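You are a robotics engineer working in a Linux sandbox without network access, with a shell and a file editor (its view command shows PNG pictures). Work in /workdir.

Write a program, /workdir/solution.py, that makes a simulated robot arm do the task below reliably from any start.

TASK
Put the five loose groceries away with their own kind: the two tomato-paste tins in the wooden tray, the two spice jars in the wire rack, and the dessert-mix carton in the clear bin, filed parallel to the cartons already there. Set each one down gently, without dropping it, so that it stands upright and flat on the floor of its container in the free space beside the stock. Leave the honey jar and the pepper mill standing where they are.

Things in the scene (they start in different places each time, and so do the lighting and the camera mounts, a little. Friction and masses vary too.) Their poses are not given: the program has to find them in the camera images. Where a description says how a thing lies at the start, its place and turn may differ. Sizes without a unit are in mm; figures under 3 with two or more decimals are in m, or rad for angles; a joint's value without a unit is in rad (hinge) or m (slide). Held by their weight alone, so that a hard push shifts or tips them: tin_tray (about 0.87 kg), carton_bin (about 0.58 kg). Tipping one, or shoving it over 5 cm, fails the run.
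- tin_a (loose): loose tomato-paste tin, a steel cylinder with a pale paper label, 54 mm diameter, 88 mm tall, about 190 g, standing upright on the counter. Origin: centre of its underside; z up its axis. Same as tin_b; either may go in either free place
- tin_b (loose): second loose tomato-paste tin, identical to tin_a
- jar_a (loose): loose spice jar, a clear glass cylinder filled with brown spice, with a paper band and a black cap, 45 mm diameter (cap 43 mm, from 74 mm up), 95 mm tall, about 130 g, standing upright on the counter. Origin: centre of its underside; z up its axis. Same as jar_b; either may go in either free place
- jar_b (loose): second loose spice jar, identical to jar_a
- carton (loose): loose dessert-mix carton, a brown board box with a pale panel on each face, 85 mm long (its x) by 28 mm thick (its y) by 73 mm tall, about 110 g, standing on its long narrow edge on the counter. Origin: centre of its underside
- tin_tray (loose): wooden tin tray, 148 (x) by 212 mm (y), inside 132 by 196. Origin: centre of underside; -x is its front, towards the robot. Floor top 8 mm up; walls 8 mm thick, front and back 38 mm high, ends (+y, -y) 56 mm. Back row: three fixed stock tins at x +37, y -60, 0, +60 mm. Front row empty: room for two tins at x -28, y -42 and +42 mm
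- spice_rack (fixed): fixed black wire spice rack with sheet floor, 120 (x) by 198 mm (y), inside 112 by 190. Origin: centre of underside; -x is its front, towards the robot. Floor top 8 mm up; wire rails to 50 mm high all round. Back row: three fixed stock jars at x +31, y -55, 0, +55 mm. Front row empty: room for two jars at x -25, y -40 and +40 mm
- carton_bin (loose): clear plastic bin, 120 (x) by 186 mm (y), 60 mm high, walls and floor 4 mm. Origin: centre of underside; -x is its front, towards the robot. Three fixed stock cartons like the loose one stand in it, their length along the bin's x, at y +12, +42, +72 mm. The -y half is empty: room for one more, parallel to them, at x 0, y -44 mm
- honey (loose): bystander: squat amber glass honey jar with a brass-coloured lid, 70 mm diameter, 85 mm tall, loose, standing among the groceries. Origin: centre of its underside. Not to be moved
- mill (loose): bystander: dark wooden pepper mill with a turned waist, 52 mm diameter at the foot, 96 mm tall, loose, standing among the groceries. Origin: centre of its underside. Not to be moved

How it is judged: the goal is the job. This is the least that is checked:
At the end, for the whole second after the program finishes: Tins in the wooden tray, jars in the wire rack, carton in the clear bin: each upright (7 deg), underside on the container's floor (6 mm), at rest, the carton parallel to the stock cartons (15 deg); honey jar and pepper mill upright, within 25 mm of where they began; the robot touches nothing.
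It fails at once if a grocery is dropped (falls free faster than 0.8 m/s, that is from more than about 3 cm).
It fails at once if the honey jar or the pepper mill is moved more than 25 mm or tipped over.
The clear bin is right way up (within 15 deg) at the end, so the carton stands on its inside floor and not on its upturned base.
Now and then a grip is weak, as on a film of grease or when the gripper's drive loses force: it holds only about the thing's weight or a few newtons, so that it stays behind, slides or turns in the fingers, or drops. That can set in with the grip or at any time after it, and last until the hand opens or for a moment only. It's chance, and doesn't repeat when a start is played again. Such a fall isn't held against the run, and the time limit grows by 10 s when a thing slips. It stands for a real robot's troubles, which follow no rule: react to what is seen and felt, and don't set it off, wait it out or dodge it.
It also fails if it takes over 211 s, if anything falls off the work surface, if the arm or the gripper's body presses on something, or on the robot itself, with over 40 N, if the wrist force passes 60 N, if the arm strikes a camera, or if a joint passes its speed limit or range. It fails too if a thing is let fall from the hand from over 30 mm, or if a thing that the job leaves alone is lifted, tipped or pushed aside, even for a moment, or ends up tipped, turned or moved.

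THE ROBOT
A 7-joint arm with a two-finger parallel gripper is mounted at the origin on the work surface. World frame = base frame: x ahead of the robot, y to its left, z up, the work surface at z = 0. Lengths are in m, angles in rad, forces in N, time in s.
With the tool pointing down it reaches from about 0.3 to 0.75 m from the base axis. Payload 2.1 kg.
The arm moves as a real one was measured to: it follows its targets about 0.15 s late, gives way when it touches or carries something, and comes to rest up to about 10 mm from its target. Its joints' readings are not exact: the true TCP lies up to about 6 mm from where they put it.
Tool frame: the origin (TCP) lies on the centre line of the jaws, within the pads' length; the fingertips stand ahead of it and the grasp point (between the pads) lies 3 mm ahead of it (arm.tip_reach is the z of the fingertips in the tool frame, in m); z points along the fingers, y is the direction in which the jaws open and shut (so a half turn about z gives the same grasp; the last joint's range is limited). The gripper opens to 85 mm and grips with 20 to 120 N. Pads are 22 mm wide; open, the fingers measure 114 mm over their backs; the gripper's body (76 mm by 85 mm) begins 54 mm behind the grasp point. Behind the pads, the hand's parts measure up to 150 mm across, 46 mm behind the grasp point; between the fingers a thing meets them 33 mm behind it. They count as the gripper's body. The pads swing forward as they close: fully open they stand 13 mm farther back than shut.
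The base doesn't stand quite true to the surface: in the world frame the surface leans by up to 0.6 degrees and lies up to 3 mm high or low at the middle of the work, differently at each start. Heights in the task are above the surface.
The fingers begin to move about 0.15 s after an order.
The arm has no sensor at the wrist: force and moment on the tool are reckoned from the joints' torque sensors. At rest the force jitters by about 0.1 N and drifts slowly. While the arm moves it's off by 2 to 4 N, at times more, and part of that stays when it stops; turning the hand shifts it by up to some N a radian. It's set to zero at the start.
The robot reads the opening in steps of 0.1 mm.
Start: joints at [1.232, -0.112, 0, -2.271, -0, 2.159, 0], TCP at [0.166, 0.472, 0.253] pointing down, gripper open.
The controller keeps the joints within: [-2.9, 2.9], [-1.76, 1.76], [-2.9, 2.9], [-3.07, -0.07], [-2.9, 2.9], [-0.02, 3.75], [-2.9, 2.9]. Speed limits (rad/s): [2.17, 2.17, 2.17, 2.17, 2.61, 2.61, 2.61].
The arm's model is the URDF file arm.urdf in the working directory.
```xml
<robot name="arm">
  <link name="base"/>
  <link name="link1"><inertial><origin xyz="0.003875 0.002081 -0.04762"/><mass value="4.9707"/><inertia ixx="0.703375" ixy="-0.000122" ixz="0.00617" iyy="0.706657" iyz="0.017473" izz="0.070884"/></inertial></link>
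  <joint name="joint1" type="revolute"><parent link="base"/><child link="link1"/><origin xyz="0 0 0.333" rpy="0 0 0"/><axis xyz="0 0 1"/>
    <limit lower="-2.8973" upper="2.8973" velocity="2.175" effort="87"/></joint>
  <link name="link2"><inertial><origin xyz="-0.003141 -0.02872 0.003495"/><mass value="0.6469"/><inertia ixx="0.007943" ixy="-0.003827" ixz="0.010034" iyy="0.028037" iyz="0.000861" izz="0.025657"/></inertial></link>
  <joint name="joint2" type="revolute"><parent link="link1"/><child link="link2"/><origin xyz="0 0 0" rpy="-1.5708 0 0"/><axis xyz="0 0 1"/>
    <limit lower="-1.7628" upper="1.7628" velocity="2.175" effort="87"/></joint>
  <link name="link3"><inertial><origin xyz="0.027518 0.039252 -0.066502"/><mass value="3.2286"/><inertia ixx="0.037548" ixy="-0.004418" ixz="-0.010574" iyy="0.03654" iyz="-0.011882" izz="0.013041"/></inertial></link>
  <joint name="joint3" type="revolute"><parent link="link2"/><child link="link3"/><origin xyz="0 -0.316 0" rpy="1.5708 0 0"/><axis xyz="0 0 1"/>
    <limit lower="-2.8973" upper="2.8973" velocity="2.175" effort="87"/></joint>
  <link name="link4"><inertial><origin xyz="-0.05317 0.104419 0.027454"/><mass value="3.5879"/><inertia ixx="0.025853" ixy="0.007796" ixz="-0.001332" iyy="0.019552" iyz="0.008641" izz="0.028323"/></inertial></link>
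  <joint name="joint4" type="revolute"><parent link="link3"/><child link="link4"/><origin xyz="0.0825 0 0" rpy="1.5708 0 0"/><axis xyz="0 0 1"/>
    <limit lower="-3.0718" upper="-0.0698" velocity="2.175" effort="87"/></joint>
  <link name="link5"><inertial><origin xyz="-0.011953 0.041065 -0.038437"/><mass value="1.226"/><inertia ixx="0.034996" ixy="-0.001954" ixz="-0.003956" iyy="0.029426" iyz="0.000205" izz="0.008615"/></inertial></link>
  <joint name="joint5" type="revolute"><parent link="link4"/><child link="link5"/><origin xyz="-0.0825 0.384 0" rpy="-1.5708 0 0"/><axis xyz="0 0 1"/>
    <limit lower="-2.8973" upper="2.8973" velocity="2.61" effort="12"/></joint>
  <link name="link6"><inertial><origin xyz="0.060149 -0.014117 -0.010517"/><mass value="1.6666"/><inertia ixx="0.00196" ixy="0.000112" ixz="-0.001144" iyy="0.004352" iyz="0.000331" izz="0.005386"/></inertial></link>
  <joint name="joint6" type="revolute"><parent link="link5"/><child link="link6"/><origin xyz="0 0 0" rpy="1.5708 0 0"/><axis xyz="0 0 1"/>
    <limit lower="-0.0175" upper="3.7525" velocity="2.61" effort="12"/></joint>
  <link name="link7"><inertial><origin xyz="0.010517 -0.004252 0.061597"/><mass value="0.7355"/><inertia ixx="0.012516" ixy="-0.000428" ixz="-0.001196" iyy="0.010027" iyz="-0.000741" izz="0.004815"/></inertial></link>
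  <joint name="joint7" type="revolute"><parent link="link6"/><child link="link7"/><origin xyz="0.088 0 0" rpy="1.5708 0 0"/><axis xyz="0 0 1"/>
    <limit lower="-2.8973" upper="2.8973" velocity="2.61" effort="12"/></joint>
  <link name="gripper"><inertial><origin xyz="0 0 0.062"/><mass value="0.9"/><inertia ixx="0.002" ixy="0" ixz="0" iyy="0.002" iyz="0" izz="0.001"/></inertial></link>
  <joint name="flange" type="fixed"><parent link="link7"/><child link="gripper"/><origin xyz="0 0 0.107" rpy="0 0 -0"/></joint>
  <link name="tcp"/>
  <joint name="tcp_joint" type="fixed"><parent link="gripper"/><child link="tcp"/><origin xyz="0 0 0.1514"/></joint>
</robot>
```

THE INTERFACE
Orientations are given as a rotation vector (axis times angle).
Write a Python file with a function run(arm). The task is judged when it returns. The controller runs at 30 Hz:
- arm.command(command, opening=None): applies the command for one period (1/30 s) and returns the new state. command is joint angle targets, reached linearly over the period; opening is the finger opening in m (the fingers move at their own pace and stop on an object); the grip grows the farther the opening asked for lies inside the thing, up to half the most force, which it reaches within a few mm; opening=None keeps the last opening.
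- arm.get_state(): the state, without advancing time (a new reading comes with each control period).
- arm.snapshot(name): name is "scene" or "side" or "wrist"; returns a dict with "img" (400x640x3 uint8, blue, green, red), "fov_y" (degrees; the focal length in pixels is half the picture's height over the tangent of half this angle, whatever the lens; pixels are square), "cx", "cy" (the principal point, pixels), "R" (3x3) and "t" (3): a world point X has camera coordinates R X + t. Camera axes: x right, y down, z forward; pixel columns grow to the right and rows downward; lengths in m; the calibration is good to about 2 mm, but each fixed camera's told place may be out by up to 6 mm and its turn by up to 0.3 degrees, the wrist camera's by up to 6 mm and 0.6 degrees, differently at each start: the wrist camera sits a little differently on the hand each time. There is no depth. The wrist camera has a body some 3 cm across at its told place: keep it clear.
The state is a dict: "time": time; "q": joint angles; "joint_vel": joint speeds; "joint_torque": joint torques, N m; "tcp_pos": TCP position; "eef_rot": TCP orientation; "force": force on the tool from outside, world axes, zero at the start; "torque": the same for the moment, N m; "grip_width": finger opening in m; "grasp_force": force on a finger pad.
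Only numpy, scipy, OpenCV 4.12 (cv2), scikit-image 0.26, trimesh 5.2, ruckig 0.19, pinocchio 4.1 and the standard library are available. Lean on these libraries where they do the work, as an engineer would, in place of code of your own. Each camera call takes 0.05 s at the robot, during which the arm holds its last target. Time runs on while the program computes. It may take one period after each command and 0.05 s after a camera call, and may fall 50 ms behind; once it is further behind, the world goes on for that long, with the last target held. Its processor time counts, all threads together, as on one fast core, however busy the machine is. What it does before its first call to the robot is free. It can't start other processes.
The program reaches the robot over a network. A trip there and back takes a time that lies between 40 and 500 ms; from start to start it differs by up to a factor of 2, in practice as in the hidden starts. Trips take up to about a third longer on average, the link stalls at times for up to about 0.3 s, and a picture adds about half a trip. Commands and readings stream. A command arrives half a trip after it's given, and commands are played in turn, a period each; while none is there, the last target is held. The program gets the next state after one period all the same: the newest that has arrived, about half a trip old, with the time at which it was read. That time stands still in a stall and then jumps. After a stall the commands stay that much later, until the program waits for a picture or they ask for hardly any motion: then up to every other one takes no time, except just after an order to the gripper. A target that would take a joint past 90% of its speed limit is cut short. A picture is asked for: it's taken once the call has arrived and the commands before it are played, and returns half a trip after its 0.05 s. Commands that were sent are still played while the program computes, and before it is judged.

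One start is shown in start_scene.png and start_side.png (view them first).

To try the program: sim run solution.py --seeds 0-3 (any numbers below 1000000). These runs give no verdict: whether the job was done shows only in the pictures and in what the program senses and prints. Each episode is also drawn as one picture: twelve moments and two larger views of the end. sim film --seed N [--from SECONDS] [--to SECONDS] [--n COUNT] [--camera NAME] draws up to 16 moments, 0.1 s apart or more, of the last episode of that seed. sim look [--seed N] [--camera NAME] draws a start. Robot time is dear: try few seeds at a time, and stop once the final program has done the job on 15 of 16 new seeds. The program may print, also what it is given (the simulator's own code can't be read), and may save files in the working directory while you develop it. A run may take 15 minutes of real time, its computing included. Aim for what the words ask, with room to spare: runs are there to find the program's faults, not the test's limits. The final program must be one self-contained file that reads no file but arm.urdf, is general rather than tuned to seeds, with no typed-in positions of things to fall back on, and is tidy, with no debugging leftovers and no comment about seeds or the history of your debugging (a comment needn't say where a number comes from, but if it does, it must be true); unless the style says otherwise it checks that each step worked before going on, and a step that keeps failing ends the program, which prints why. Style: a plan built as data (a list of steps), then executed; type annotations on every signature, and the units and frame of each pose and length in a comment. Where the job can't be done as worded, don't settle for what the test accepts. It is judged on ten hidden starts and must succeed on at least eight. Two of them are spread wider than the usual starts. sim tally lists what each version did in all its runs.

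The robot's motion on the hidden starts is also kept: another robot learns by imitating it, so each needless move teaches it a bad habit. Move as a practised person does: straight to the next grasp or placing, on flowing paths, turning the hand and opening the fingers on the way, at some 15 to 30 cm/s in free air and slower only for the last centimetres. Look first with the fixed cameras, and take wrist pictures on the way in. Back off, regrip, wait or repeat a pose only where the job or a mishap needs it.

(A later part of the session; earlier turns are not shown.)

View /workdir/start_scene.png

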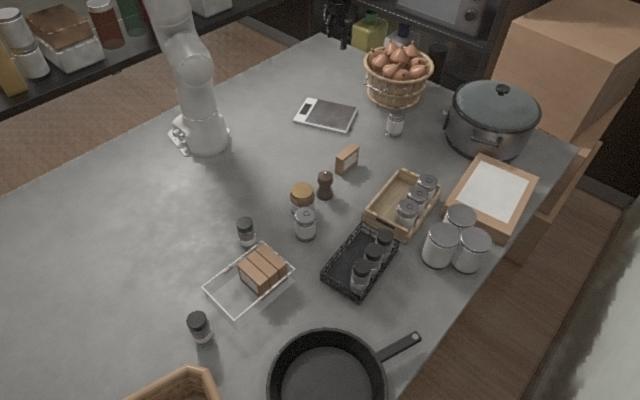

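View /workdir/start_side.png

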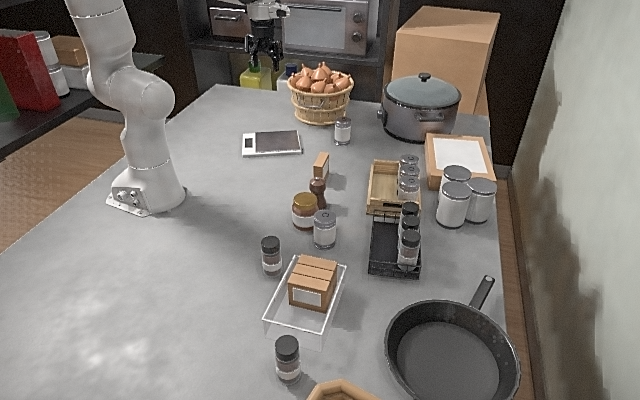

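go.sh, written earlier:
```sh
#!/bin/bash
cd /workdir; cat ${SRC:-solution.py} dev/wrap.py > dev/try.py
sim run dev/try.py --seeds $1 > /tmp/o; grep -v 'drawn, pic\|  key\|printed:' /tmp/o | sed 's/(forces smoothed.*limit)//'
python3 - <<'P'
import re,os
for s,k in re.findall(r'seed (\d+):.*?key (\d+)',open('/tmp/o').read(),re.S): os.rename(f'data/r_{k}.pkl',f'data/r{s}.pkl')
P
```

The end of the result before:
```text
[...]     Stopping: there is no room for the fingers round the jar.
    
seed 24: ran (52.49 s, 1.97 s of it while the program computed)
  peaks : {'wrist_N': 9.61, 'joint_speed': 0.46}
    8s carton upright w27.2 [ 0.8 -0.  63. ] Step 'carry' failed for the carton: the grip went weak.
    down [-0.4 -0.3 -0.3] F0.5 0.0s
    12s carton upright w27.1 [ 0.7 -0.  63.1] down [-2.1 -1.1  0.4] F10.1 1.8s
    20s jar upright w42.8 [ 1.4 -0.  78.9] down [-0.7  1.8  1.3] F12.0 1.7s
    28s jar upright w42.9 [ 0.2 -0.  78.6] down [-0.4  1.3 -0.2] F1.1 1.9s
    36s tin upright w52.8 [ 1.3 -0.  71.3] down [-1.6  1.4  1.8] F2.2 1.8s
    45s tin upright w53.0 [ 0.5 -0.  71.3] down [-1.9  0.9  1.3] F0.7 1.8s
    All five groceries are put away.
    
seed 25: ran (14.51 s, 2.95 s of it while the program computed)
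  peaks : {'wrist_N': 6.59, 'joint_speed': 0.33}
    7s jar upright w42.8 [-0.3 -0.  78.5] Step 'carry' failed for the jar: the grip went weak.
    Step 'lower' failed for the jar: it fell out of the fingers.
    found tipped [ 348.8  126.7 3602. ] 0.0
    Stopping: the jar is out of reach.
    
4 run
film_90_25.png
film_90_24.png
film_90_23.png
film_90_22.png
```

```bash
cd /workdir; ls dev; python3 - <<'E'
import pickle,cv2,numpy as np
R=[]
for s in(22,23,25):
    P=pickle.load(open(f'data/r{s}.pkl','rb'))['pics'];R.append(np.vstack([P[-2][2]['img'],P[-1][2]['img']]))
cv2.imwrite('pics/z.png',np.hstack(R))
E
python3 dev/l.py 24 8 11 2
```

View /workdir/pics/z.png

```text
a.py
cal.py
cal2.py
cal3.py
cal4.py
cl.py
det.py
ed.py
fr.py
go.sh
grab.py
ih.py
l.py
ov.py
p1.py
p2.py
p3.py
survey.py
t.py
t2.py
try.py
wrap.py
z.py
grasp 8.03 zd 62.5 z 62.9 [-1.7 -0. ] [ 1.1  0.8 -0.2] o 15 w 51.0 g 0.0
grasp 8.12 zd 62.5 z 63.0 [-1.6 -0. ] [ 1.   0.9 -0.1] o 15 w 38.8 g 0.0
grasp 8.18 zd 62.5 z 63.1 [-1.3  0.1] [1.4 1.1 0.2] o 15 w 28.8 g 0.2
carry 8.24 zd 62.6 z 63.5 [-0.7  0.1] [ 1.   0.8 -0.7] o 15 w 27.2 g 59.0
carry 8.29 zd 63.5 z 63.3 [-0.8  0.2] [-0.7  0.9  2.3] o 15 w 27.2 g 59.5
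carry 8.38 zd 67.1 z 63.3 [-0.8  0.1] [0.8 1.  0.9] o 15 w 27.1 g 59.3
carry 8.45 zd 74.8 z 63.3 [-0.7  0.2] [ 1.   1.  -0.4] o 15 w 27.3 g 44.4
carry 8.52 zd 84.5 z 63.1 [-0.9  0.2] [0.4 1.1 1.1] o 15 w 27.8 g 14.1
carry 8.58 zd 88.7 z 63.1 [-0.9  0.2] [0.6 1.  0.7] o 15 w 27.8 g 13.0
release 8.63 zd 88.7 z 63.1 [-0.9  0.2] [0.6 1.  0.5] o 41 w 27.8 g 12.9
release 8.72 zd 88.7 z 63.2 [-0.8  0.2] [0.4 1.  0. ] o 41 w 27.8 g 12.8
release 8.78 zd 88.7 z 63.4 [-0.5  0.1] [ 0.8  0.8 -2. ] o 41 w 27.8 g 12.7
release 8.84 zd 88.7 z 65.0 [0.8 0.1] [ 0.8  0.4 -3.2] o 41 w 27.8 g 12.7
release 8.88 zd 88.7 z 67.8 [ 1.8 -0. ] [ 1.1 -0.2 -4.1] o 41 w 27.8 g 12.7
release 8.98 zd 88.7 z 78.8 [ 3.4 -0.1] [ 1.8  1.4 -0.1] o 41 w 27.8 g 12.7
release 9.04 zd 88.7 z 84.6 [ 3.1 -0. ] [ 1.5  1.4 -0.1] o 41 w 27.8 g 12.7
release 9.11 zd 88.7 z 88.5 [2.3 0.1] [0.8 1.6 0.7] o 41 w 28.3 g 0.0
inspect 9.18 zd 88.7 z 90.2 [1.9 0.1] [1.3 1.5 0.5] o 41 w 37.4 g 0.0
inspect 9.25 zd 89.6 z 90.4 [1.6 0.1] [ 1.6  1.7 -0.6] o 41 w 40.6 g 0.0
inspect 9.32 zd 93.2 z 90.3 [1.3 0.2] [ 1.5  1.9 -0.1] o 41 w 40.6 g 0.0
inspect 9.38 zd 100.9 z 90.2 [1.2 0.2] [ 1.4  1.8 -0.2] o 41 w 40.6 g 0.0
inspect 9.45 zd 112.4 z 90.2 [1.2 0.2] [ 1.4  1.8 -0.1] o 41 w 40.6 g 0.0
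inspect 9.52 zd 125.8 z 90.2 [1.2 0.2] [ 1.5  1.8 -0.1] o 41 w 40.6 g 0.0
inspect 9.55 zd 138.7 z 90.2 [1.2 0.2] [ 1.5  1.8 -0. ] o 41 w 40.6 g 0.0
inspect 9.65 zd 149.3 z 90.2 [1.2 0.2] [ 1.6  1.7 -0.2] o 41 w 40.6 g 0.0
inspect 9.69 zd 156.2 z 90.3 [1.4 0.3] [ 1.5  1.7 -0.5] o 55 w 40.6 g 0.0
inspect 9.78 zd 159.3 z 93.1 [1.9 0.4] [-0.5  2.5 -1.9] o 55 w 40.6 g 0.0
inspect 9.85 zd 160.0 z 99.2 [3.1 0.4] [-0.2  2.1 -2.3] o 55 w 40.6 g 0.0
grasp 10.47 zd 159.9 z 161.8 [0.7 0.9] [ 0.2  0.6 -0.3] o 55 w 54.6 g 0.0
grasp 10.53 zd 159.0 z 161.8 [0.7 1. ] [ 0.3  0.5 -0.2] o 55 w 54.6 g 0.0
grasp 10.60 zd 155.5 z 161.8 [1.1 1.6] [ 0.4  0.6 -0.2] o 55 w 54.6 g 0.0
grasp 10.66 zd 148.0 z 161.8 [1.8 2.6] [ 0.3  0.6 -0.2] o 55 w 54.6 g 0.0
grasp 10.73 zd 136.5 z 161.8 [2.5 3.6] [ 0.4  0.6 -0.2] o 55 w 54.6 g 0.0
grasp 10.79 zd 123.0 z 161.8 [2.8 4.1] [ 0.3  0.6 -0.2] o 55 w 54.6 g 0.0
grasp 10.87 zd 109.7 z 161.8 [2.9 4.2] [ 0.4  0.6 -0.1] o 55 w 54.6 g 0.0
grasp 10.93 zd 98.2 z 161.8 [2.9 4.2] [0.6 0.6 0. ] o 55 w 54.6 g 0.0
```

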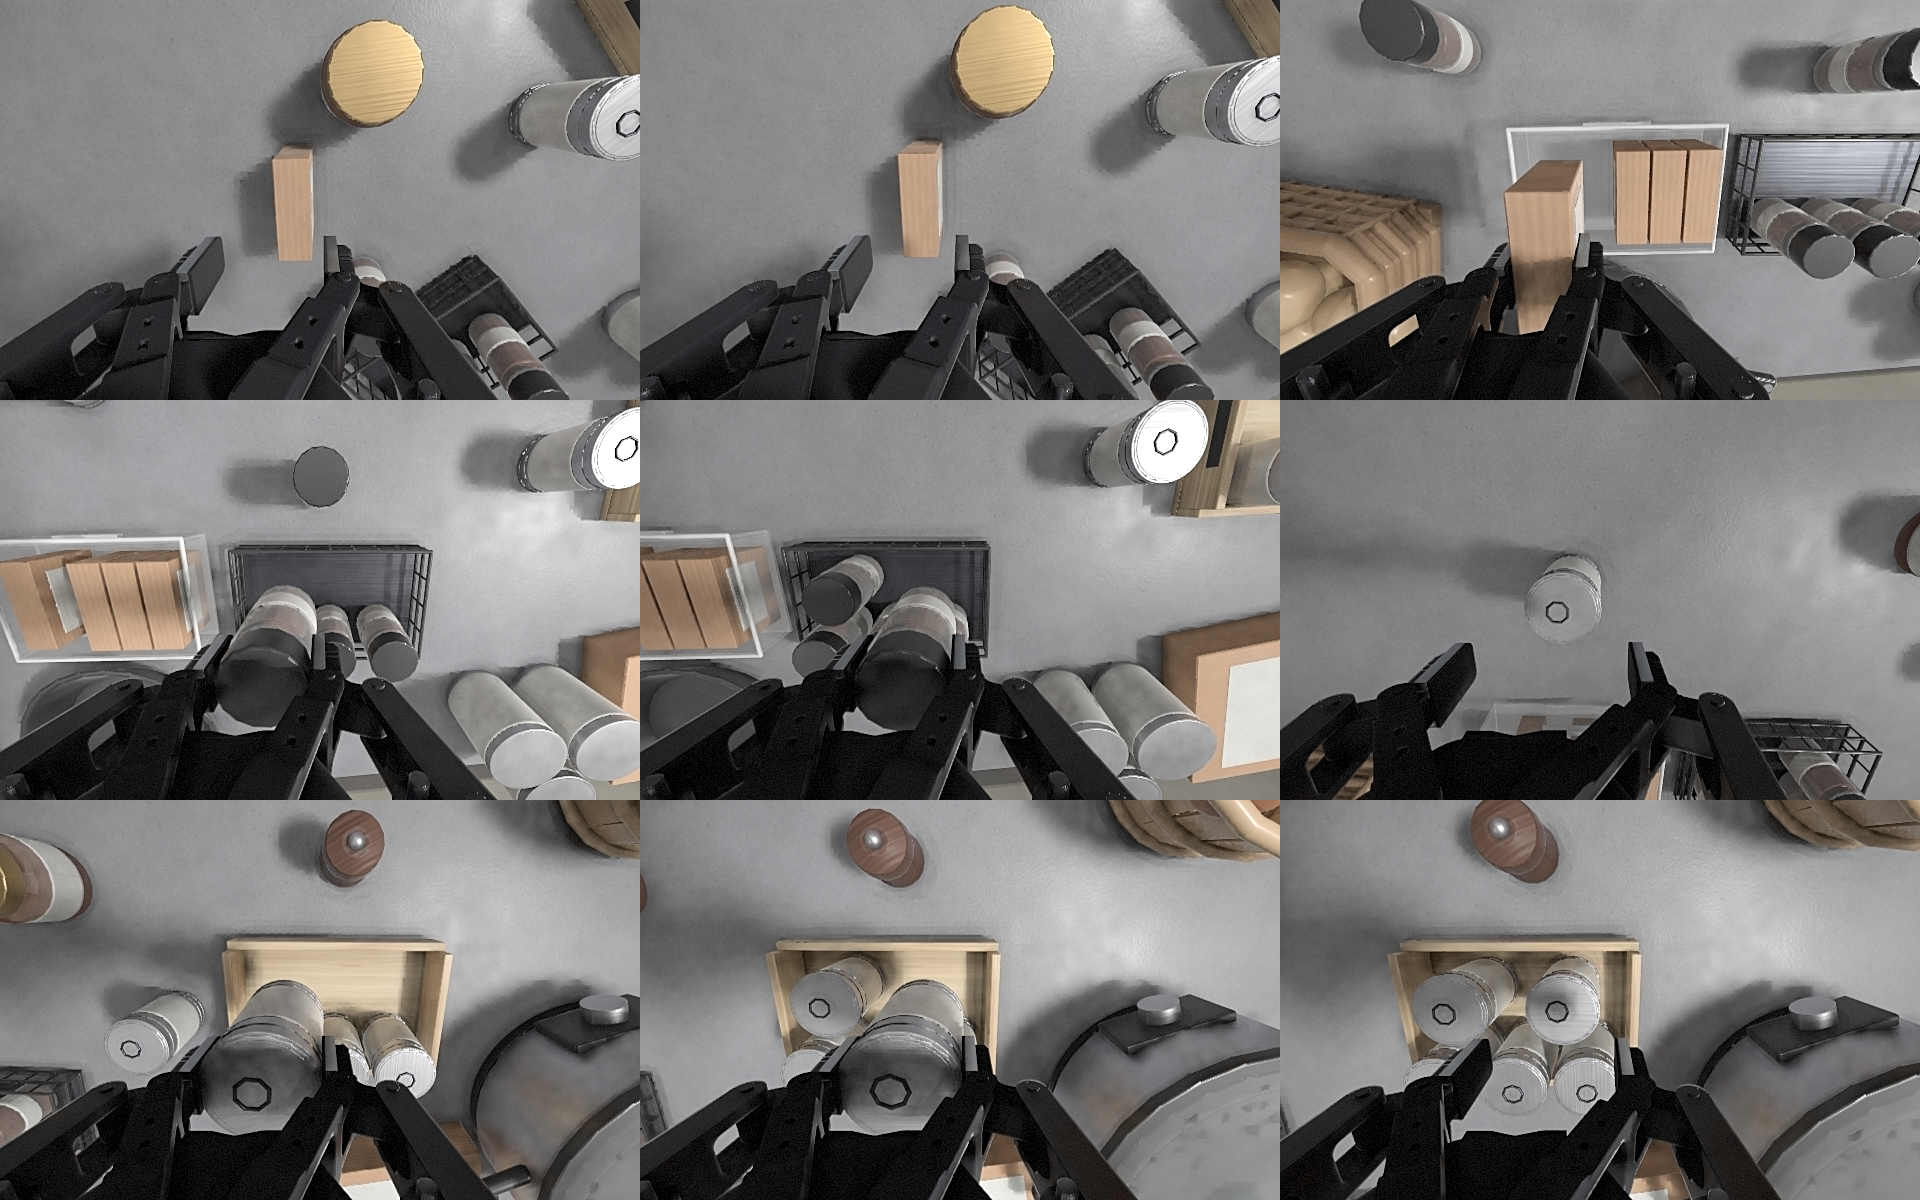

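```bash
cd /workdir; python3 - <<'E'
import sys;sys.path.insert(0,'dev');from ed import edit
edit(('''            stalled = z < goal[2] + 0.04 and np.ptp(list(heights.values())[-3:]) < 0.0005
            sliding_down = self.weak() and z < goal[2] + 0.002  # a weak grip cannot pass on the floor's push
            return self.emptied() or sliding_down or force - np.median(forces[:35]) > (3.0 if stalled else 9.0)
''','''            if self.emptied():
                return True
            if len(forces) * PERIOD < ECHO:  # the readings may still belong to the move before
                return min(forces[-4:]) > BUMP
            if self.weak() and max(z, driver.stance[2]) < goal[2] + 0.002:  # it cannot pass on the floor's push
                return True
            stalled = z < goal[2] + 0.04 and np.ptp(list(heights.values())[-3:]) < 0.0005
            return force - np.median(forces[:35]) > (3.0 if stalled else 9.0)
'''))
import pickle,cv2,numpy as np
R=[]
for s in(22,23,25):
    P=pickle.load(open(f'data/r{s}.pkl','rb'))['pics'];R.append(np.vstack([P[-2][2]['img'],P[-1][2]['img']]))
cv2.imwrite('pics/y.png',np.hstack(R))
E
for s in 22 23 25; do cp data/r$s.pkl data/drop$s.pkl; done
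```

View /workdir/pics/y.png

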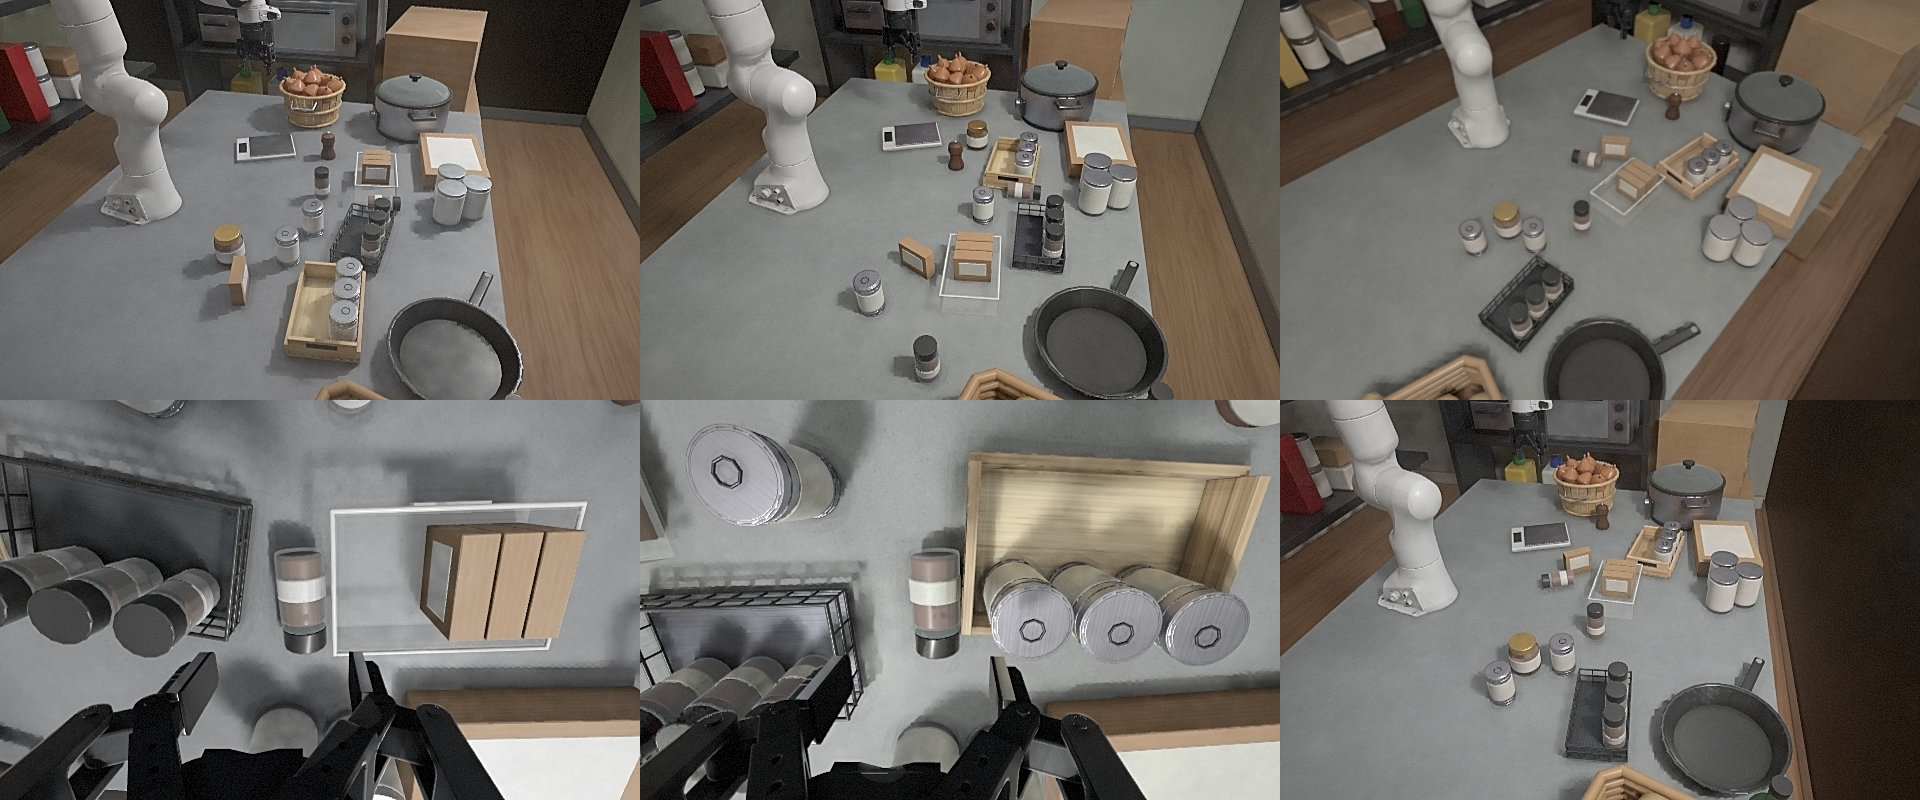

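```bash
cd /workdir; python3 - <<'E'
import sys;sys.path.insert(0,'dev');from ed import edit
s=open('solution.py').read()
def between(a,b): i=s.index(a);return s[i:s.index(b,i)]
edit(
('RIGHTED = {"upright": ("upright", 0.0), "tipped"','RIGHTED = {"tipped"'),
(between('        if thing.posture == "upright":\n            point','        best, least = None'),'''        if thing.posture == "upright":
            z = height - GROCERIES[thing.kind].depth  # m, level frame
            turns = wanted - yaw + np.radians(range(-90, 91, 15)) if thing.shape.round.all() else (0, np.pi)
            angles = [(turn, 0.0) for turn in turns]
        else:  # leaning over the end that is to come up, or failing that from above, to shift it first
            z = max(height - 0.021, 0.022)
            angles = [(turn, np.radians(lean) * np.cos(turn)) for turn in (0, np.pi) for lean in (45, 35, 55, 0)]
        options = []
        for (turn, pitch), spare in itertools.product(angles, (0.026, 0.016)):  # spare: m of opening
            effort = np.arccos(np.cos(yaw + turn - wanted)) + 4 * abs(abs(pitch) - np.pi / 4) + 100 * (0.026 - spare)
            options.append((effort, turn, pitch, min(width + spare, FULLY_OPEN)))
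'''),
('stance_pose([*point, turn, pitch])','stance_pose([length / 2 - 0.018 if pitch else 0, 0, z, turn, pitch])'),
(between('    def righting_spot','    def refuge'),'''    def righting_spot(self, thing: Thing) -> Spot:
        """Where a leaning hand can turn the fallen thing up, or an unleaning one lay it ready for that."""
        leaning = abs(self.driver.stance[4]) > 0.3
        posture, extra_yaw = RIGHTED[thing.posture] if leaning else (thing.posture, 0.0)
        local = resting(thing.kind, posture) @ np.linalg.inv(self.grip)
        for x, y in self.open_spots(thing)[:40:2]:
            if posture == "upright":
                yaws = self.scene.place(thing)[2] + extra_yaw + np.radians(sorted(range(-180, 180, 30), key=abs))
            else:  # across the arm's line or pointing away, for the next grasp
                yaws = np.arctan2(y, x) + np.radians([-70, 70, 0])
                yaws = sorted(yaws, key=lambda yaw: -np.cos(yaw - self.scene.place(thing)[2] - extra_yaw))
            for yaw in yaws:
                pose = self.scene.ground(np.array([x, y, yaw])) @ local
                way = [raised(self.driver.stance, OVERHEAD), raised(pose_stance(pose), OVERHEAD), pose_stance(pose)]
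                if self.room(thing, pose, thing.width + 0.012) > 0.01 and self.driver.can_reach(way):
                    return Spot(np.array([x, y, yaw]), posture)
        raise GiveUp(f"there is no room to stand the {thing.kind} up")

'''),
('''-> Array | None:
        """x, y (m) and yaw (rad), world, to set a weakly held thing down; None if its slot is about as near."""''','''-> Spot | None:
        """The nearest spot to set a weakly held thing down; None if its slot is about as near."""'''),
('return places[np.argmin(distances)]','return Spot(places[np.argmin(distances)])'),
('class Grasp(','''class Spot(NamedTuple):
    """How a thing is to be set down on the counter."""
    place: Array  # x, y (m) and yaw (rad), world
    posture: str = "upright"


class Grasp('''),
(between('        self.spot = np.zeros(3)','        self.landing = False '),'        self.spot = Spot(np.zeros(3))      # its destination when that is the counter\n'),
('= self.scene.place(thing), True','= Spot(self.scene.place(thing)), True'),
('= self.scene.place(step.thing), True','= Spot(self.scene.place(step.thing)), True'),
('self.scene.ground(self.spot) @ resting(kind, RIGHTED[step.thing.posture][0])','self.scene.ground(self.spot.place) @ resting(kind, self.spot.posture)'),
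('RIGHTED[thing.posture][0], self.spot[2]','self.spot.posture, self.spot.place[2]'),
('driver.wait(opened, ECHO)','driver.wait(opened, 2 * ECHO)'),
('ECHO = 1.0 ','FULLY_OPEN = 0.085  # m\nECHO = 1.0 '),
('self.opening = 0.085          #','self.opening = FULLY_OPEN     #'),
('0.012, 0.085), 0.0','0.012, FULLY_OPEN), 0.0'),
('''[above(self.driver.stance, self.lookout[2]), self.lookout], opening=0.085)''','''arch(above(self.driver.stance, self.lookout[2]), self.lookout), opening=FULLY_OPEN)'''),
)
E
cat > dev/fault <<'E'
(lambda S: lambda job,ph,i,n,o: (S.append(0) if (not S and ph=='carry' and job.held and job.held.kind==KIND and i>20 and np.linalg.norm(job.driver.stance[:2]-job.scene.place(job.held)[:2])>.03) or 0<len(S)<8 else None, .085 if 0<len(S)<8 else o)[1])([])
E
cp dev/fault dev/fault.t; for a in "tin 26-27" "carton 28-29" "jar 25"; do set -- $a; sed "s/KIND/'$1'/" dev/fault.t > dev/fault; dev/go.sh $2; done; rm dev/fault
```

```text
seed 26: ran (43.89 s, 6.97 s of it while the program computed)
  peaks : {'wrist_N': 11.19, 'joint_speed': 0.48}
    7s tin upright w52.8 [ 0.4 -0.  71.2] Step 'carry' failed for the tin: it fell out of the fingers.
    found tipped [ 150.   308.5 2127.7] 0.0
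    Step 'inspect' failed for the tin: the wrist camera does not see it.
    found tipped [ 150.2  311.7 2101.9] 0.0
    Step 'inspect' failed for the tin: the wrist camera does not see it.
    found tipped [ 150.2  310.3 2108.2] 0.0
    Step 'inspect' failed for the tin: the wrist camera does not see it.
    found tipped [ 150.1  310.2 2106.4] 0.0
    Step 'inspect' failed for the tin: the wrist camera does not see it.
    found tipped [ 150.1  310.3 2107.8] 0.0
    Step 'inspect' failed for the tin: the wrist camera does not see it.
    Stopping: 'inspect' keeps failing for the tin: the wrist camera does not see it.
    
seed 27: ran (47.01 s, 7.02 s of it while the program computed)
  peaks : {'wrist_N': 9.64, 'joint_speed': 0.54}
    8s tin upright w53.0 [ 0.5 -0.  70.9] Step 'carry' failed for the tin: it fell out of the fingers.
    found tipped [ 147.   310.  1999.3] 0.0
    Step 'inspect' failed for the tin: the wrist camera does not see it.
    found tipped [ 607.2  232.7 3386.6] 0.008
    Step 'inspect' failed for the tin: the wrist camera does not see it.
    found tipped [ 607.9  232.2 3384.6] 0.008
    Step 'inspect' failed for the tin: the wrist camera does not see it.
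    found tipped [ 608.3  230.4 3393.4] 0.008
    Step 'inspect' failed for the tin: the wrist camera does not see it.
    found tipped [ 607.9  232.8 3390.4] 0.008
    Step 'inspect' failed for the tin: the wrist camera does not see it.
    Stopping: 'inspect' keeps failing for the tin: the wrist camera does not see it.
    
2 run
seed 28: ran (85.13 s, 4.13 s of it while the program computed)
  peaks : {'wrist_N': 13.04, 'joint_speed': 0.62}
    7s carton upright w27.3 [ 2.3 -0.  63.8] Step 'carry' failed for the carton: the grip went weak.
    Step 'lower' failed for the carton: it fell out of the fingers.
    found flat [ 435.4  357.9 1555.5] 0.0
    18s carton flat w71.8 [-13.1  36.5  27.5] down [-3.2 -1.   8.6] F3.4 1.5s
    31s carton tipped w27.2 [-23.9  -0.   58.3] down [-1.1 -3.5  4.2] F16.3 1.5s
    42s carton upright w27.2 [-0.5 -0.  63.7] down [-2.5 -2.7 -2.4] F12.6 1.8s
    51s tin upright w52.8 [ 3.1 -0.  72. ] down [-0.4 -0.9  2.9] F3.5 1.7s
    60s jar upright w43.3 [-0.  -0.  77.9] down [-0.3 -3.6  0.1] F15.1 1.7s
    68s jar upright w42.9 [ 1.4 -0.  78.3] Step 'carry' failed for the jar: the grip went weak.
    down [-0.6  0.2  4.6] F3.2 1.6s
    76s tin upright w52.9 [ 0.7 -0.  71.4] down [-1.5 -0.1  1.5] F3.9 1.7s
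    All five groceries are put away.
    
seed 29: ran (62.78 s, 4.04 s of it while the program computed)
  peaks : {'wrist_N': 29.93, 'joint_speed': 0.5}
    7s jar upright w42.8 [ 0.1 -0.  78.7] down [-0.9 -1.4  3.6] F3.4 1.7s
    15s carton upright w27.2 [-0.2 -0.  63.3] Step 'carry' failed for the carton: the grip went weak.
    down [ 0.   1.  24.4] F22.7 1.4s
    20s carton upright w27.7 [-0.5 -0.  63.4] Step 'carry' failed for the carton: the grip went weak.
    Step 'carry' failed for the carton: it fell out of the fingers.
    found upright [542.4 -93.3 596.5] 0.0
    31s tin upright w52.8 [ 0.2 -0.  71.1] down [-0.7 -1.9  0.6] F14.3 1.7s
    38s jar upright w42.9 [-0.3 -0.  78.4] down [-1.1  0.1  1.7] F8.6 1.6s
    47s tin upright w53.1 [ 1.6 -0.  71. ] down [-0.1  2.  -1.9] F2.4 1.8s
    55s carton upright w27.1 [ 0.9 -0.  63.3] down [-1.4  1.4 -0.6] F1.9 1.8s
    All five groceries are put away.
    
2 run
seed 25: ran (100.22 s, 4.97 s of it while the program computed)
  peaks : {'wrist_N': 27.87, 'joint_speed': 0.53}
    6s jar upright w42.8 [-0.3 -0.  78.5] Step 'carry' failed for the jar: the grip went weak.
    Step 'lower' failed for the jar: it fell out of the fingers.
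    found tipped [ 445.4  261.1 1585.2] 0.0
    17s jar tipped w43.0 [-55.6  -0.   59.2] down [-0.6 -1.7  2.1] F4.2 1.7s
    28s jar upright w42.8 [ 1.2 -0.  78.9] down [-1.  -0.4 -0.6] F13.6 1.7s
    36s tin upright w52.8 [-0.2 -0.  71.5] down [-2.2  1.9 -0.5] F4.3 1.8s
    44s carton upright w27.9 [ 1.2 -0.  63. ] Step 'lower' failed for the carton: it met something above the floor.
    down [-0.7 -0.3  8.7] F15.7 2.2s
    Step 'inspect' failed for the carton: the wrist camera does not see it.
    found upright [350.2 186.6 589. ] 0.0
    62s carton upright w27.1 [ 1.6 -0.  62.9] The carton has shifted in the fingers; allowing for it.
    Step 'lower' failed for the carton: it met something above the floor.
    down [-0.9  2.1  1.9] F11.5 2.4s
    74s carton upright w27.1 [ 2.1 -0.  63. ] down [-0.3 -2.7 -1.2] F4.3 1.8s
    81s jar upright w42.8 [ 0.8 -0.  78.7] down [-1.6 -2.2 -0.2] F4.3 1.8s
    89s tin upright w53.0 [ 2. -0. 71.] down [-1.4  0.   0.9] F3.4 1.8s
    All five groceries are put away.
    
1 run
```

```bash
cd /workdir; ls dev/fault 2>&1; for s in 26 27 28; do cp data/r$s.pkl data/drop$s.pkl; done; python3 - <<'E'
import pickle,cv2,numpy as np
R=[]
for s in(26,27):
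    P=pickle.load(open(f'data/r{s}.pkl','rb'))['pics'];S=[p[2]['img'] for p in P if p[0]=='scene'];R.append(np.hstack([S[1],S[-1],P[-1][2]['img']]))
cv2.imwrite('pics/y.png',np.vstack(R))
E
python3 dev/ov.py 25:2:14 >/dev/null
```

View /workdir/pics/y.png

View /workdir/pics/z.png

```text
ls: cannot access 'dev/fault': No such file or directory
```

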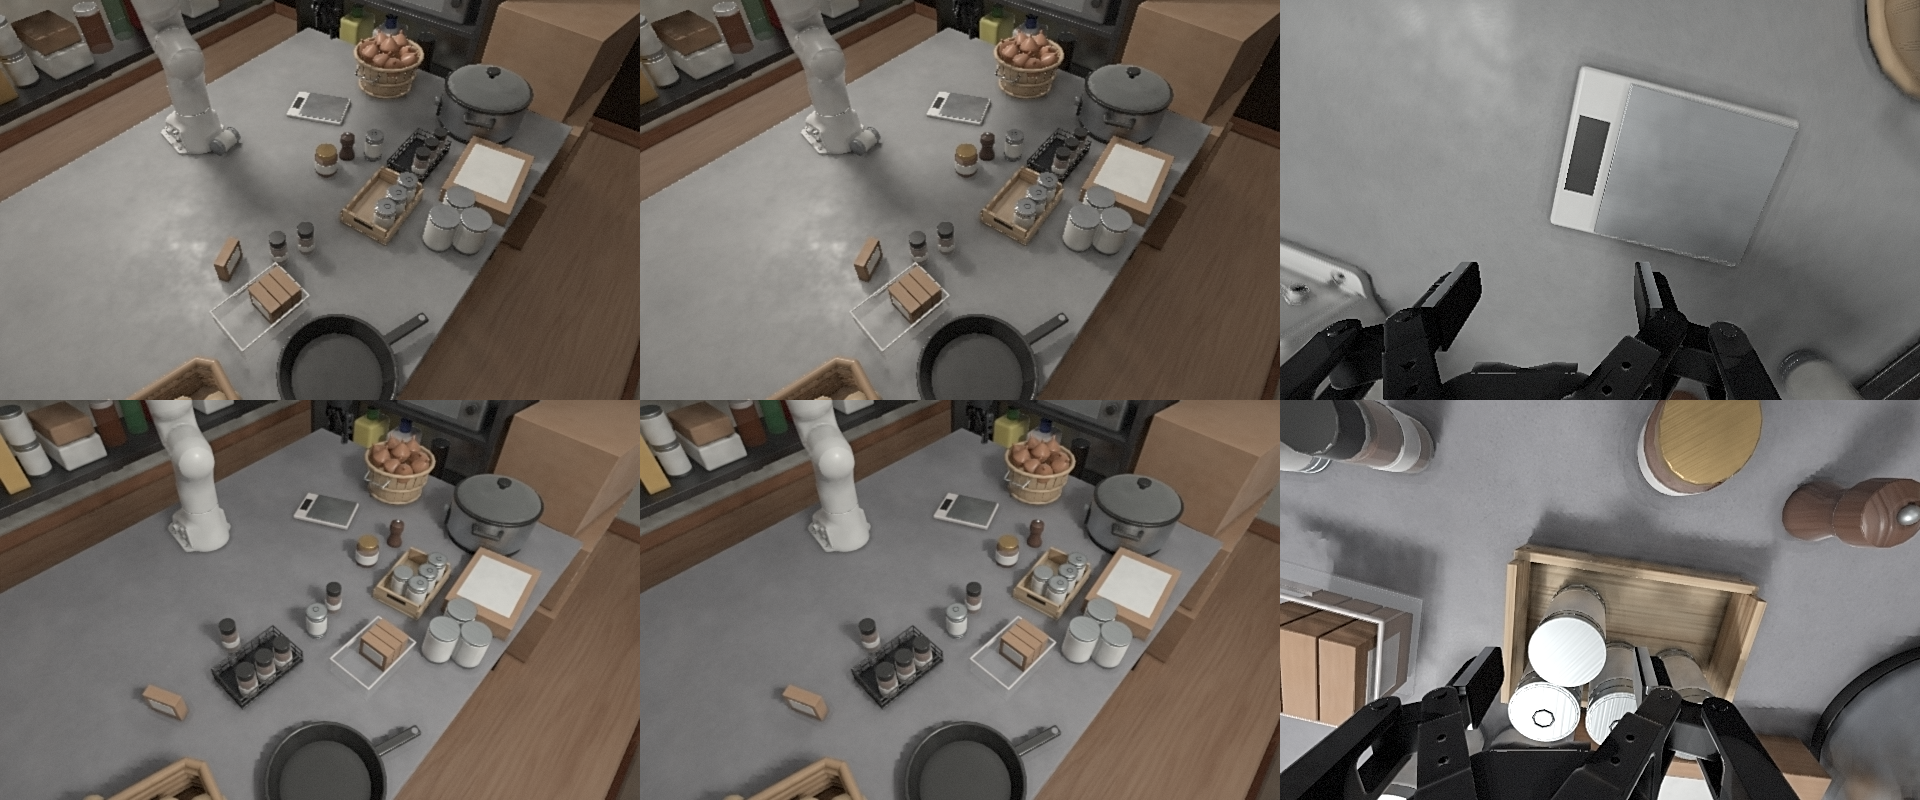

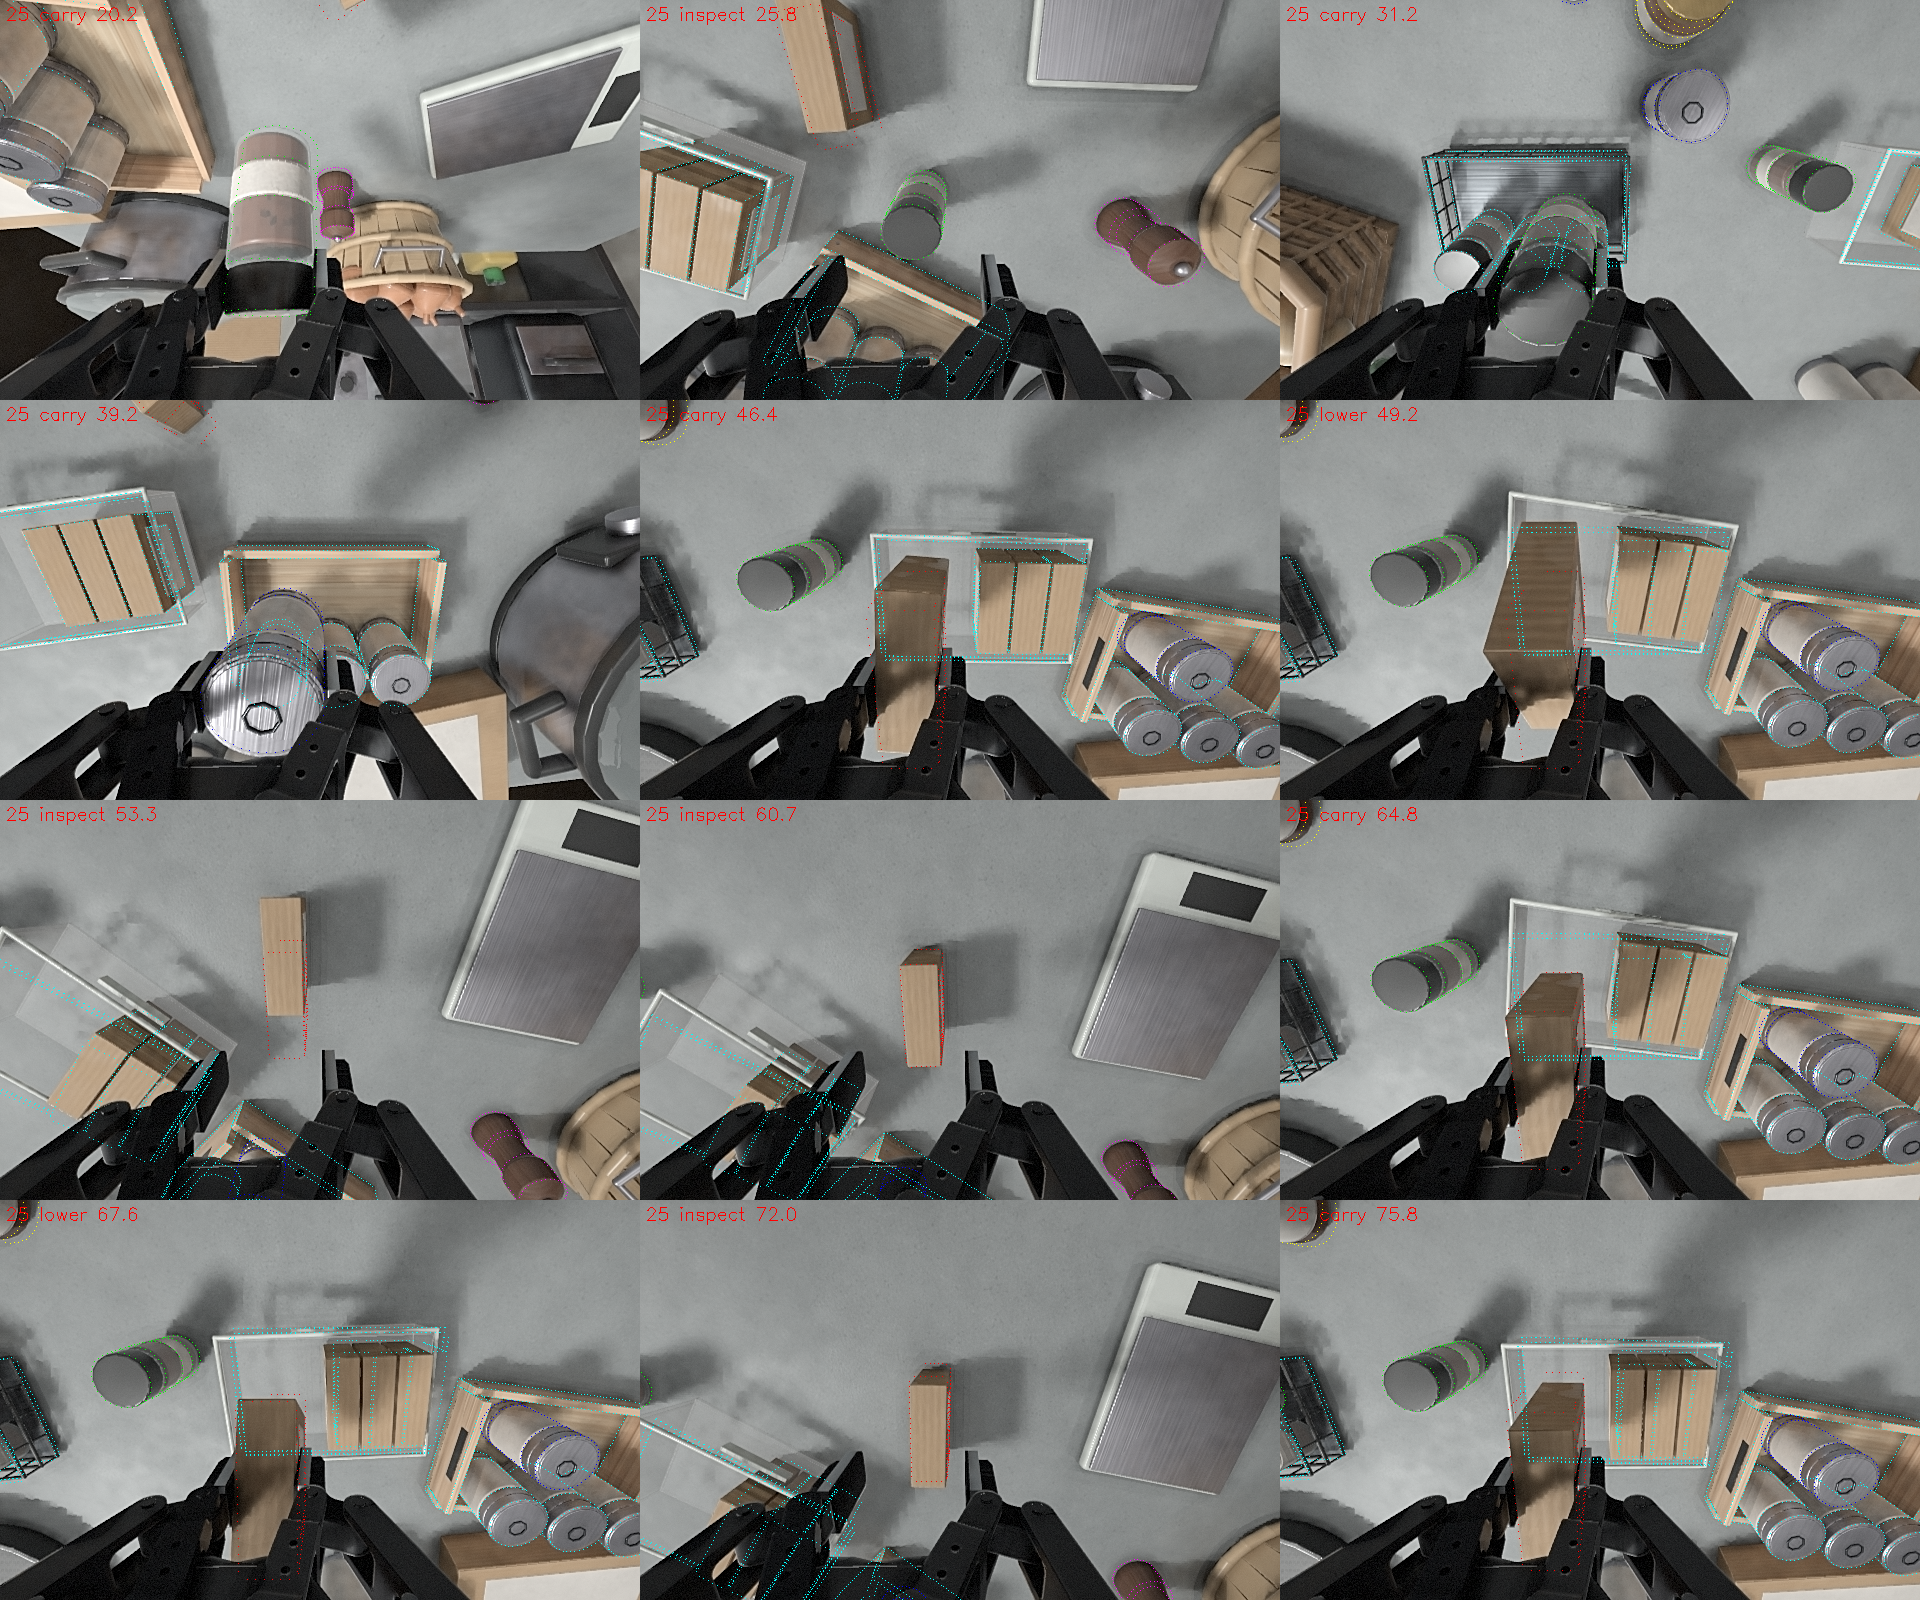

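```bash
cd /workdir; python3 - <<'E'
import sys;sys.path.insert(0,'dev');from ed import edit
s=open('solution.py').read()
def between(a,b): i=s.index(a);return s[i:s.index(b,i)]
edit(
(between('    def check_grip','    def weak('),'''    def sits_straight(self, view: View) -> bool:
        """Whether a wrist view shows the held thing as it was gripped; sliding down a little does no harm."""
        fingers = self.hand_in(view, fingers_only=True)
        slides = np.arange(0, 0.02, 0.005) if self.shaken else [0.0]  # m, tool z
        shifts = np.vstack([lattice(0.003, 0.001, np.eye(3)) + UP * z for z in slides]) @ fingers[1][:3, :3].T
        fit = fit_outline(view, self.held.shape, fingers[1] @ self.grip, [fingers], shifts, np.repeat([0.002, 0.01], 3))
        return fit is None or fit.support > (0.6 if self.shaken else 0.45)

'''),
('TIGHT = np.repeat([0.002, 0.01], 3)  # m and rad by which the fit of a held thing may stray\n',''),
('FIRM = 20.0 ','LEEWAY = 0.014        # m by which the fingers open to let go\nFIRM = 20.0 '),
('pose, thing.width + 0.012)','pose, thing.width + LEEWAY)'),('min(thing.width + 0.012,','min(thing.width + LEEWAY,'),
(between('    def refuge','    def plan('),'''    def refuge(self, thing: Thing) -> Spot:
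        """The nearest spot to set the held thing down: where it came from, or on open counter."""
        here = self.driver.stance
        places = [self.scene.place(thing), *(np.r_[spot, here[3]] for spot in self.open_spots(thing)[:1])]
        return Spot(min(places, key=self.distance_to))

    def distance_to(self, place: Array) -> float:
        """Level distance (m) from the hand to a place's world x, y (m)."""
        return float(np.linalg.norm(place[:2] - self.driver.stance[:2]))

'''),
(between('            return self.refuge(step) is not None','    def lower('),'''            ahead = self.distance_to(self.slot_place(thing.kind, step.slot))
            return ahead > self.distance_to(self.refuge(thing).place) + 0.08

        if step.slot is None:
            self.spot = self.righting_spot(thing)
        if not self.travel(arch(self.overhead(driver.stance), self.overhead(self.goal(step))), alarm=must_land):
            self.spot, self.landing = self.refuge(thing), self.weak()
            raise Mishap("the grip went weak")
        view = self.look()
        self.check_held()
        if step.slot is not None and not self.weak() and not self.sits_straight(view):
            self.spot, self.landing = self.refuge(thing), True
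            raise Mishap("it sits crooked in the fingers")

'''),
('''                self.shaken = True
                self.check_grip(self.look())
                self.spot, self.landing = Spot(self.scene.place(step.thing)), True
''','''                self.scene.unsettle()
                self.spot, self.landing, self.shaken = self.refuge(step.thing), True, True
'''),
('''            self.give_way()
            raise Mishap("the hand bumped''','''            self.give_way()
            self.scene.unsettle()
            raise Mishap("the hand bumped'''),
('''        path = flowing([driver.stance, above(goal, driver.stance[2] - 0.01), raised(goal, -press)], 0.022, press)
''','''        speed, creep = (0.045, press + 0.02) if self.shaken else (0.022, press)  # m/s, m: it may hang lower
        path = flowing([driver.stance, above(goal, driver.stance[2] - 0.01), raised(goal, -press)], speed, creep)
'''),
('''    def others(self''','''    def unsettle(self) -> None:
        """Allow for any loose thing having been nudged."""
        for thing in list(self.located):
            if thing.kind != "rack":
                self.put(thing, self.place(thing), 0.007)

    def others(self'''),
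('''    def explain(self''','''    def keep_changes(self, earlier: View) -> None:
        """Take out of the evidence whatever looks as it did in an earlier view by the same camera."""
        change = self.log.mean(2) - earlier.log.mean(2)
        same = ndimage.maximum_filter(cv2.blur(np.abs(change - np.median(change)), (5, 5)), 9) < 0.08
        self.odds[:, same] = np.minimum(self.odds[:, same], 0)
        self.edges[same] = 0

    def explain(self'''),
('''        for view in views:
            for body in self.bodies(view, self.located):
''','''        self.unsettle()
        for view, before in zip(views, earlier):
            self.observe(view)
            view.keep_changes(before)
            for body in self.bodies(view, self.located):
'''),
('def locate_again(self, views: Sequence[View], thing','def locate_again(self, views: Sequence[View], earlier: Sequence[View], thing'),
('''however it now lies."""''','''however it now lies, by what differs from earlier views."""'''),
('''        pool = [self.review(views, s) for posture in postures for s in self.search(views, thing.kind, posture, True)]
        self.accept(views, thing, max(pool,''','''        pool = [self.review(views, s) for posture in postures for s in self.search(views, thing.kind, posture, True)]
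        self.accept(views, thing, max([unmoved, *pool],'''),
('''        self.unsettle()
        for view, before''','''        self.unsettle()
        unmoved = self.review(views, Sighting(0.0, thing.kind, thing.posture, self.place(thing)))
        for view, before'''),
('locate_again(self.fixed_views(), thing)','locate_again(self.fixed_views(), self.first_views, thing)'),
('''        self.scene.locate_all(self.fixed_views())
''','''        self.scene.locate_all(self.first_views)
'''),
('''shot, self.driver.q))

    # ---- seeing''','''shot, self.driver.q))
        self.first_views = self.fixed_views()

    # ---- seeing'''),
)
E
sed "s/KIND/'tin'/;s/>.03)/>.004)/" dev/fault.t > dev/fault; dev/go.sh 30-33; rm dev/fault; awk 'length>120{print FILENAME": "FNR}' solution.py; wc -l solution.py
```

```text
seed 30: ran (68.39 s, 3.01 s of it while the program computed)
  peaks : {'wrist_N': 12.39, 'joint_speed': 0.53}
    7s tin upright w52.8 [ 0.3 -0.  71.1] Step 'carry' failed for the tin: it fell out of the fingers.
    found tipped [ 375.7  354.  1796.7] 0.0
    18s tin tipped w52.3 [46.7 -0.  57.4] down [-2.  -1.3 -1.8] F0.4 1.8s
    28s tin upright w53.1 [ 1.8 -0.  70.5] down [-0.5 -0.4  2. ] F1.3 1.7s
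    35s carton upright w27.1 [ 1.5 -0.  62.9] down [-1.5 -0.2  0.8] F2.5 2.0s
    44s jar upright w42.8 [ 0.6 -0.  78.6] down [-0.1  1.8  1.1] F3.7 1.9s
    53s jar upright w43.2 [ 0.7 -0.  77.8] down [-0.1  1.9  9.3] F2.8 1.5s
    60s tin upright w53.0 [ 1.1 -0.  70.8] down [-2.2  1.9  1.8] F1.9 1.7s
    All five groceries are put away.
    
seed 31: ran (24.78 s, 3.02 s of it while the program computed)
  peaks : {'wrist_N': 9.89, 'joint_speed': 0.43}
    8s jar upright w42.8 [ 0.1 -0.  78.1] down [-0.8 -0.9  1.1] F10.7 1.7s
    15s tin upright w52.8 [ 0.6 -0.  71.1] Step 'carry' failed for the tin: it fell out of the fingers.
    found tipped [ 245.6  -90.  5278.8] 0.0
    Step 'inspect' failed for the tin: the way leads out of the arm's reach.
    Stopping: the tin is out of reach.
    
seed 32: ran (77.87 s, 3.03 s of it while the program computed)
  peaks : {'wrist_N': 11.65, 'joint_speed': 0.54}
    6s jar upright w43.3 [ 0.8 -0.  77.9] down [-0.2 -1.3  1.4] F2.1 1.6s
    13s jar upright w42.8 [-0.3 -0.  78.5] down [-0.6  0.3  0.5] F9.8 1.6s
    20s tin upright w52.8 [ 0.8 -0.  71.3] Step 'carry' failed for the tin: the grip went weak.
    Step 'lower' failed for the tin: it fell out of the fingers.
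    found tipped [ 351.4   91.1 3290.1] 0.0
    31s tin tipped w52.0 [43.1 -0.  10.4] down [ 0.2  0.1 -0.6] F8.2 1.8s
    42s tin tipped w52.3 [-47.7  -0.   57.6] down [-1.  -2.4 -0.5] F6.1 1.8s
    52s tin upright w53.0 [ 2.1 -0.  70.4] down [ 0.1 -0.2  1.6] F2.2 1.6s
    61s tin upright w52.8 [ 0.9 -0.  72.5] down [ 0.5  2.  -0.5] F8.8 1.7s
    68s carton upright w27.0 [ 0.3 -0.  63.5] down [-2.   0.9  0.1] F3.6 1.7s
    All five groceries are put away.
    
seed 33: ran (68.19 s, 3.08 s of it while the program computed)
  peaks : {'wrist_N': 9.94, 'joint_speed': 0.58}
    6s jar upright w42.8 [ 0.1 -0.  78.4] down [-0.6 -1.6 -0.6] F11.7 1.7s
    13s tin upright w52.8 [ 1.8 -0.  72.3] Step 'carry' failed for the tin: the grip went weak.
    Step 'lower' failed for the tin: it fell out of the fingers.
    found tipped [ 484.8  285.6 4463.7] 0.0
    25s tin tipped w52.9 [-47.2  -0.   58.1] down [-1.9  2.3  3. ] F2.2 1.6s
    35s tin upright w52.7 [-0.7 -0.  72. ] down [-1.9 -2.7  0.6] F15.6 1.7s
    43s carton upright w27.0 [ 0.7 -0.  63.1] down [-1.   0.6 -0.6] F9.4 1.7s
    52s tin upright w53.0 [ 1.8 -0.  71. ] down [ 0.5  1.6 -0.1] F3.8 1.7s
    59s jar upright w42.7 [ 1.2 -0.  78.9] down [-0.8  0.1 -1.7] F2.2 1.8s
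    All five groceries are put away.
    
4 run
solution.py: 668
1342 solution.py
```

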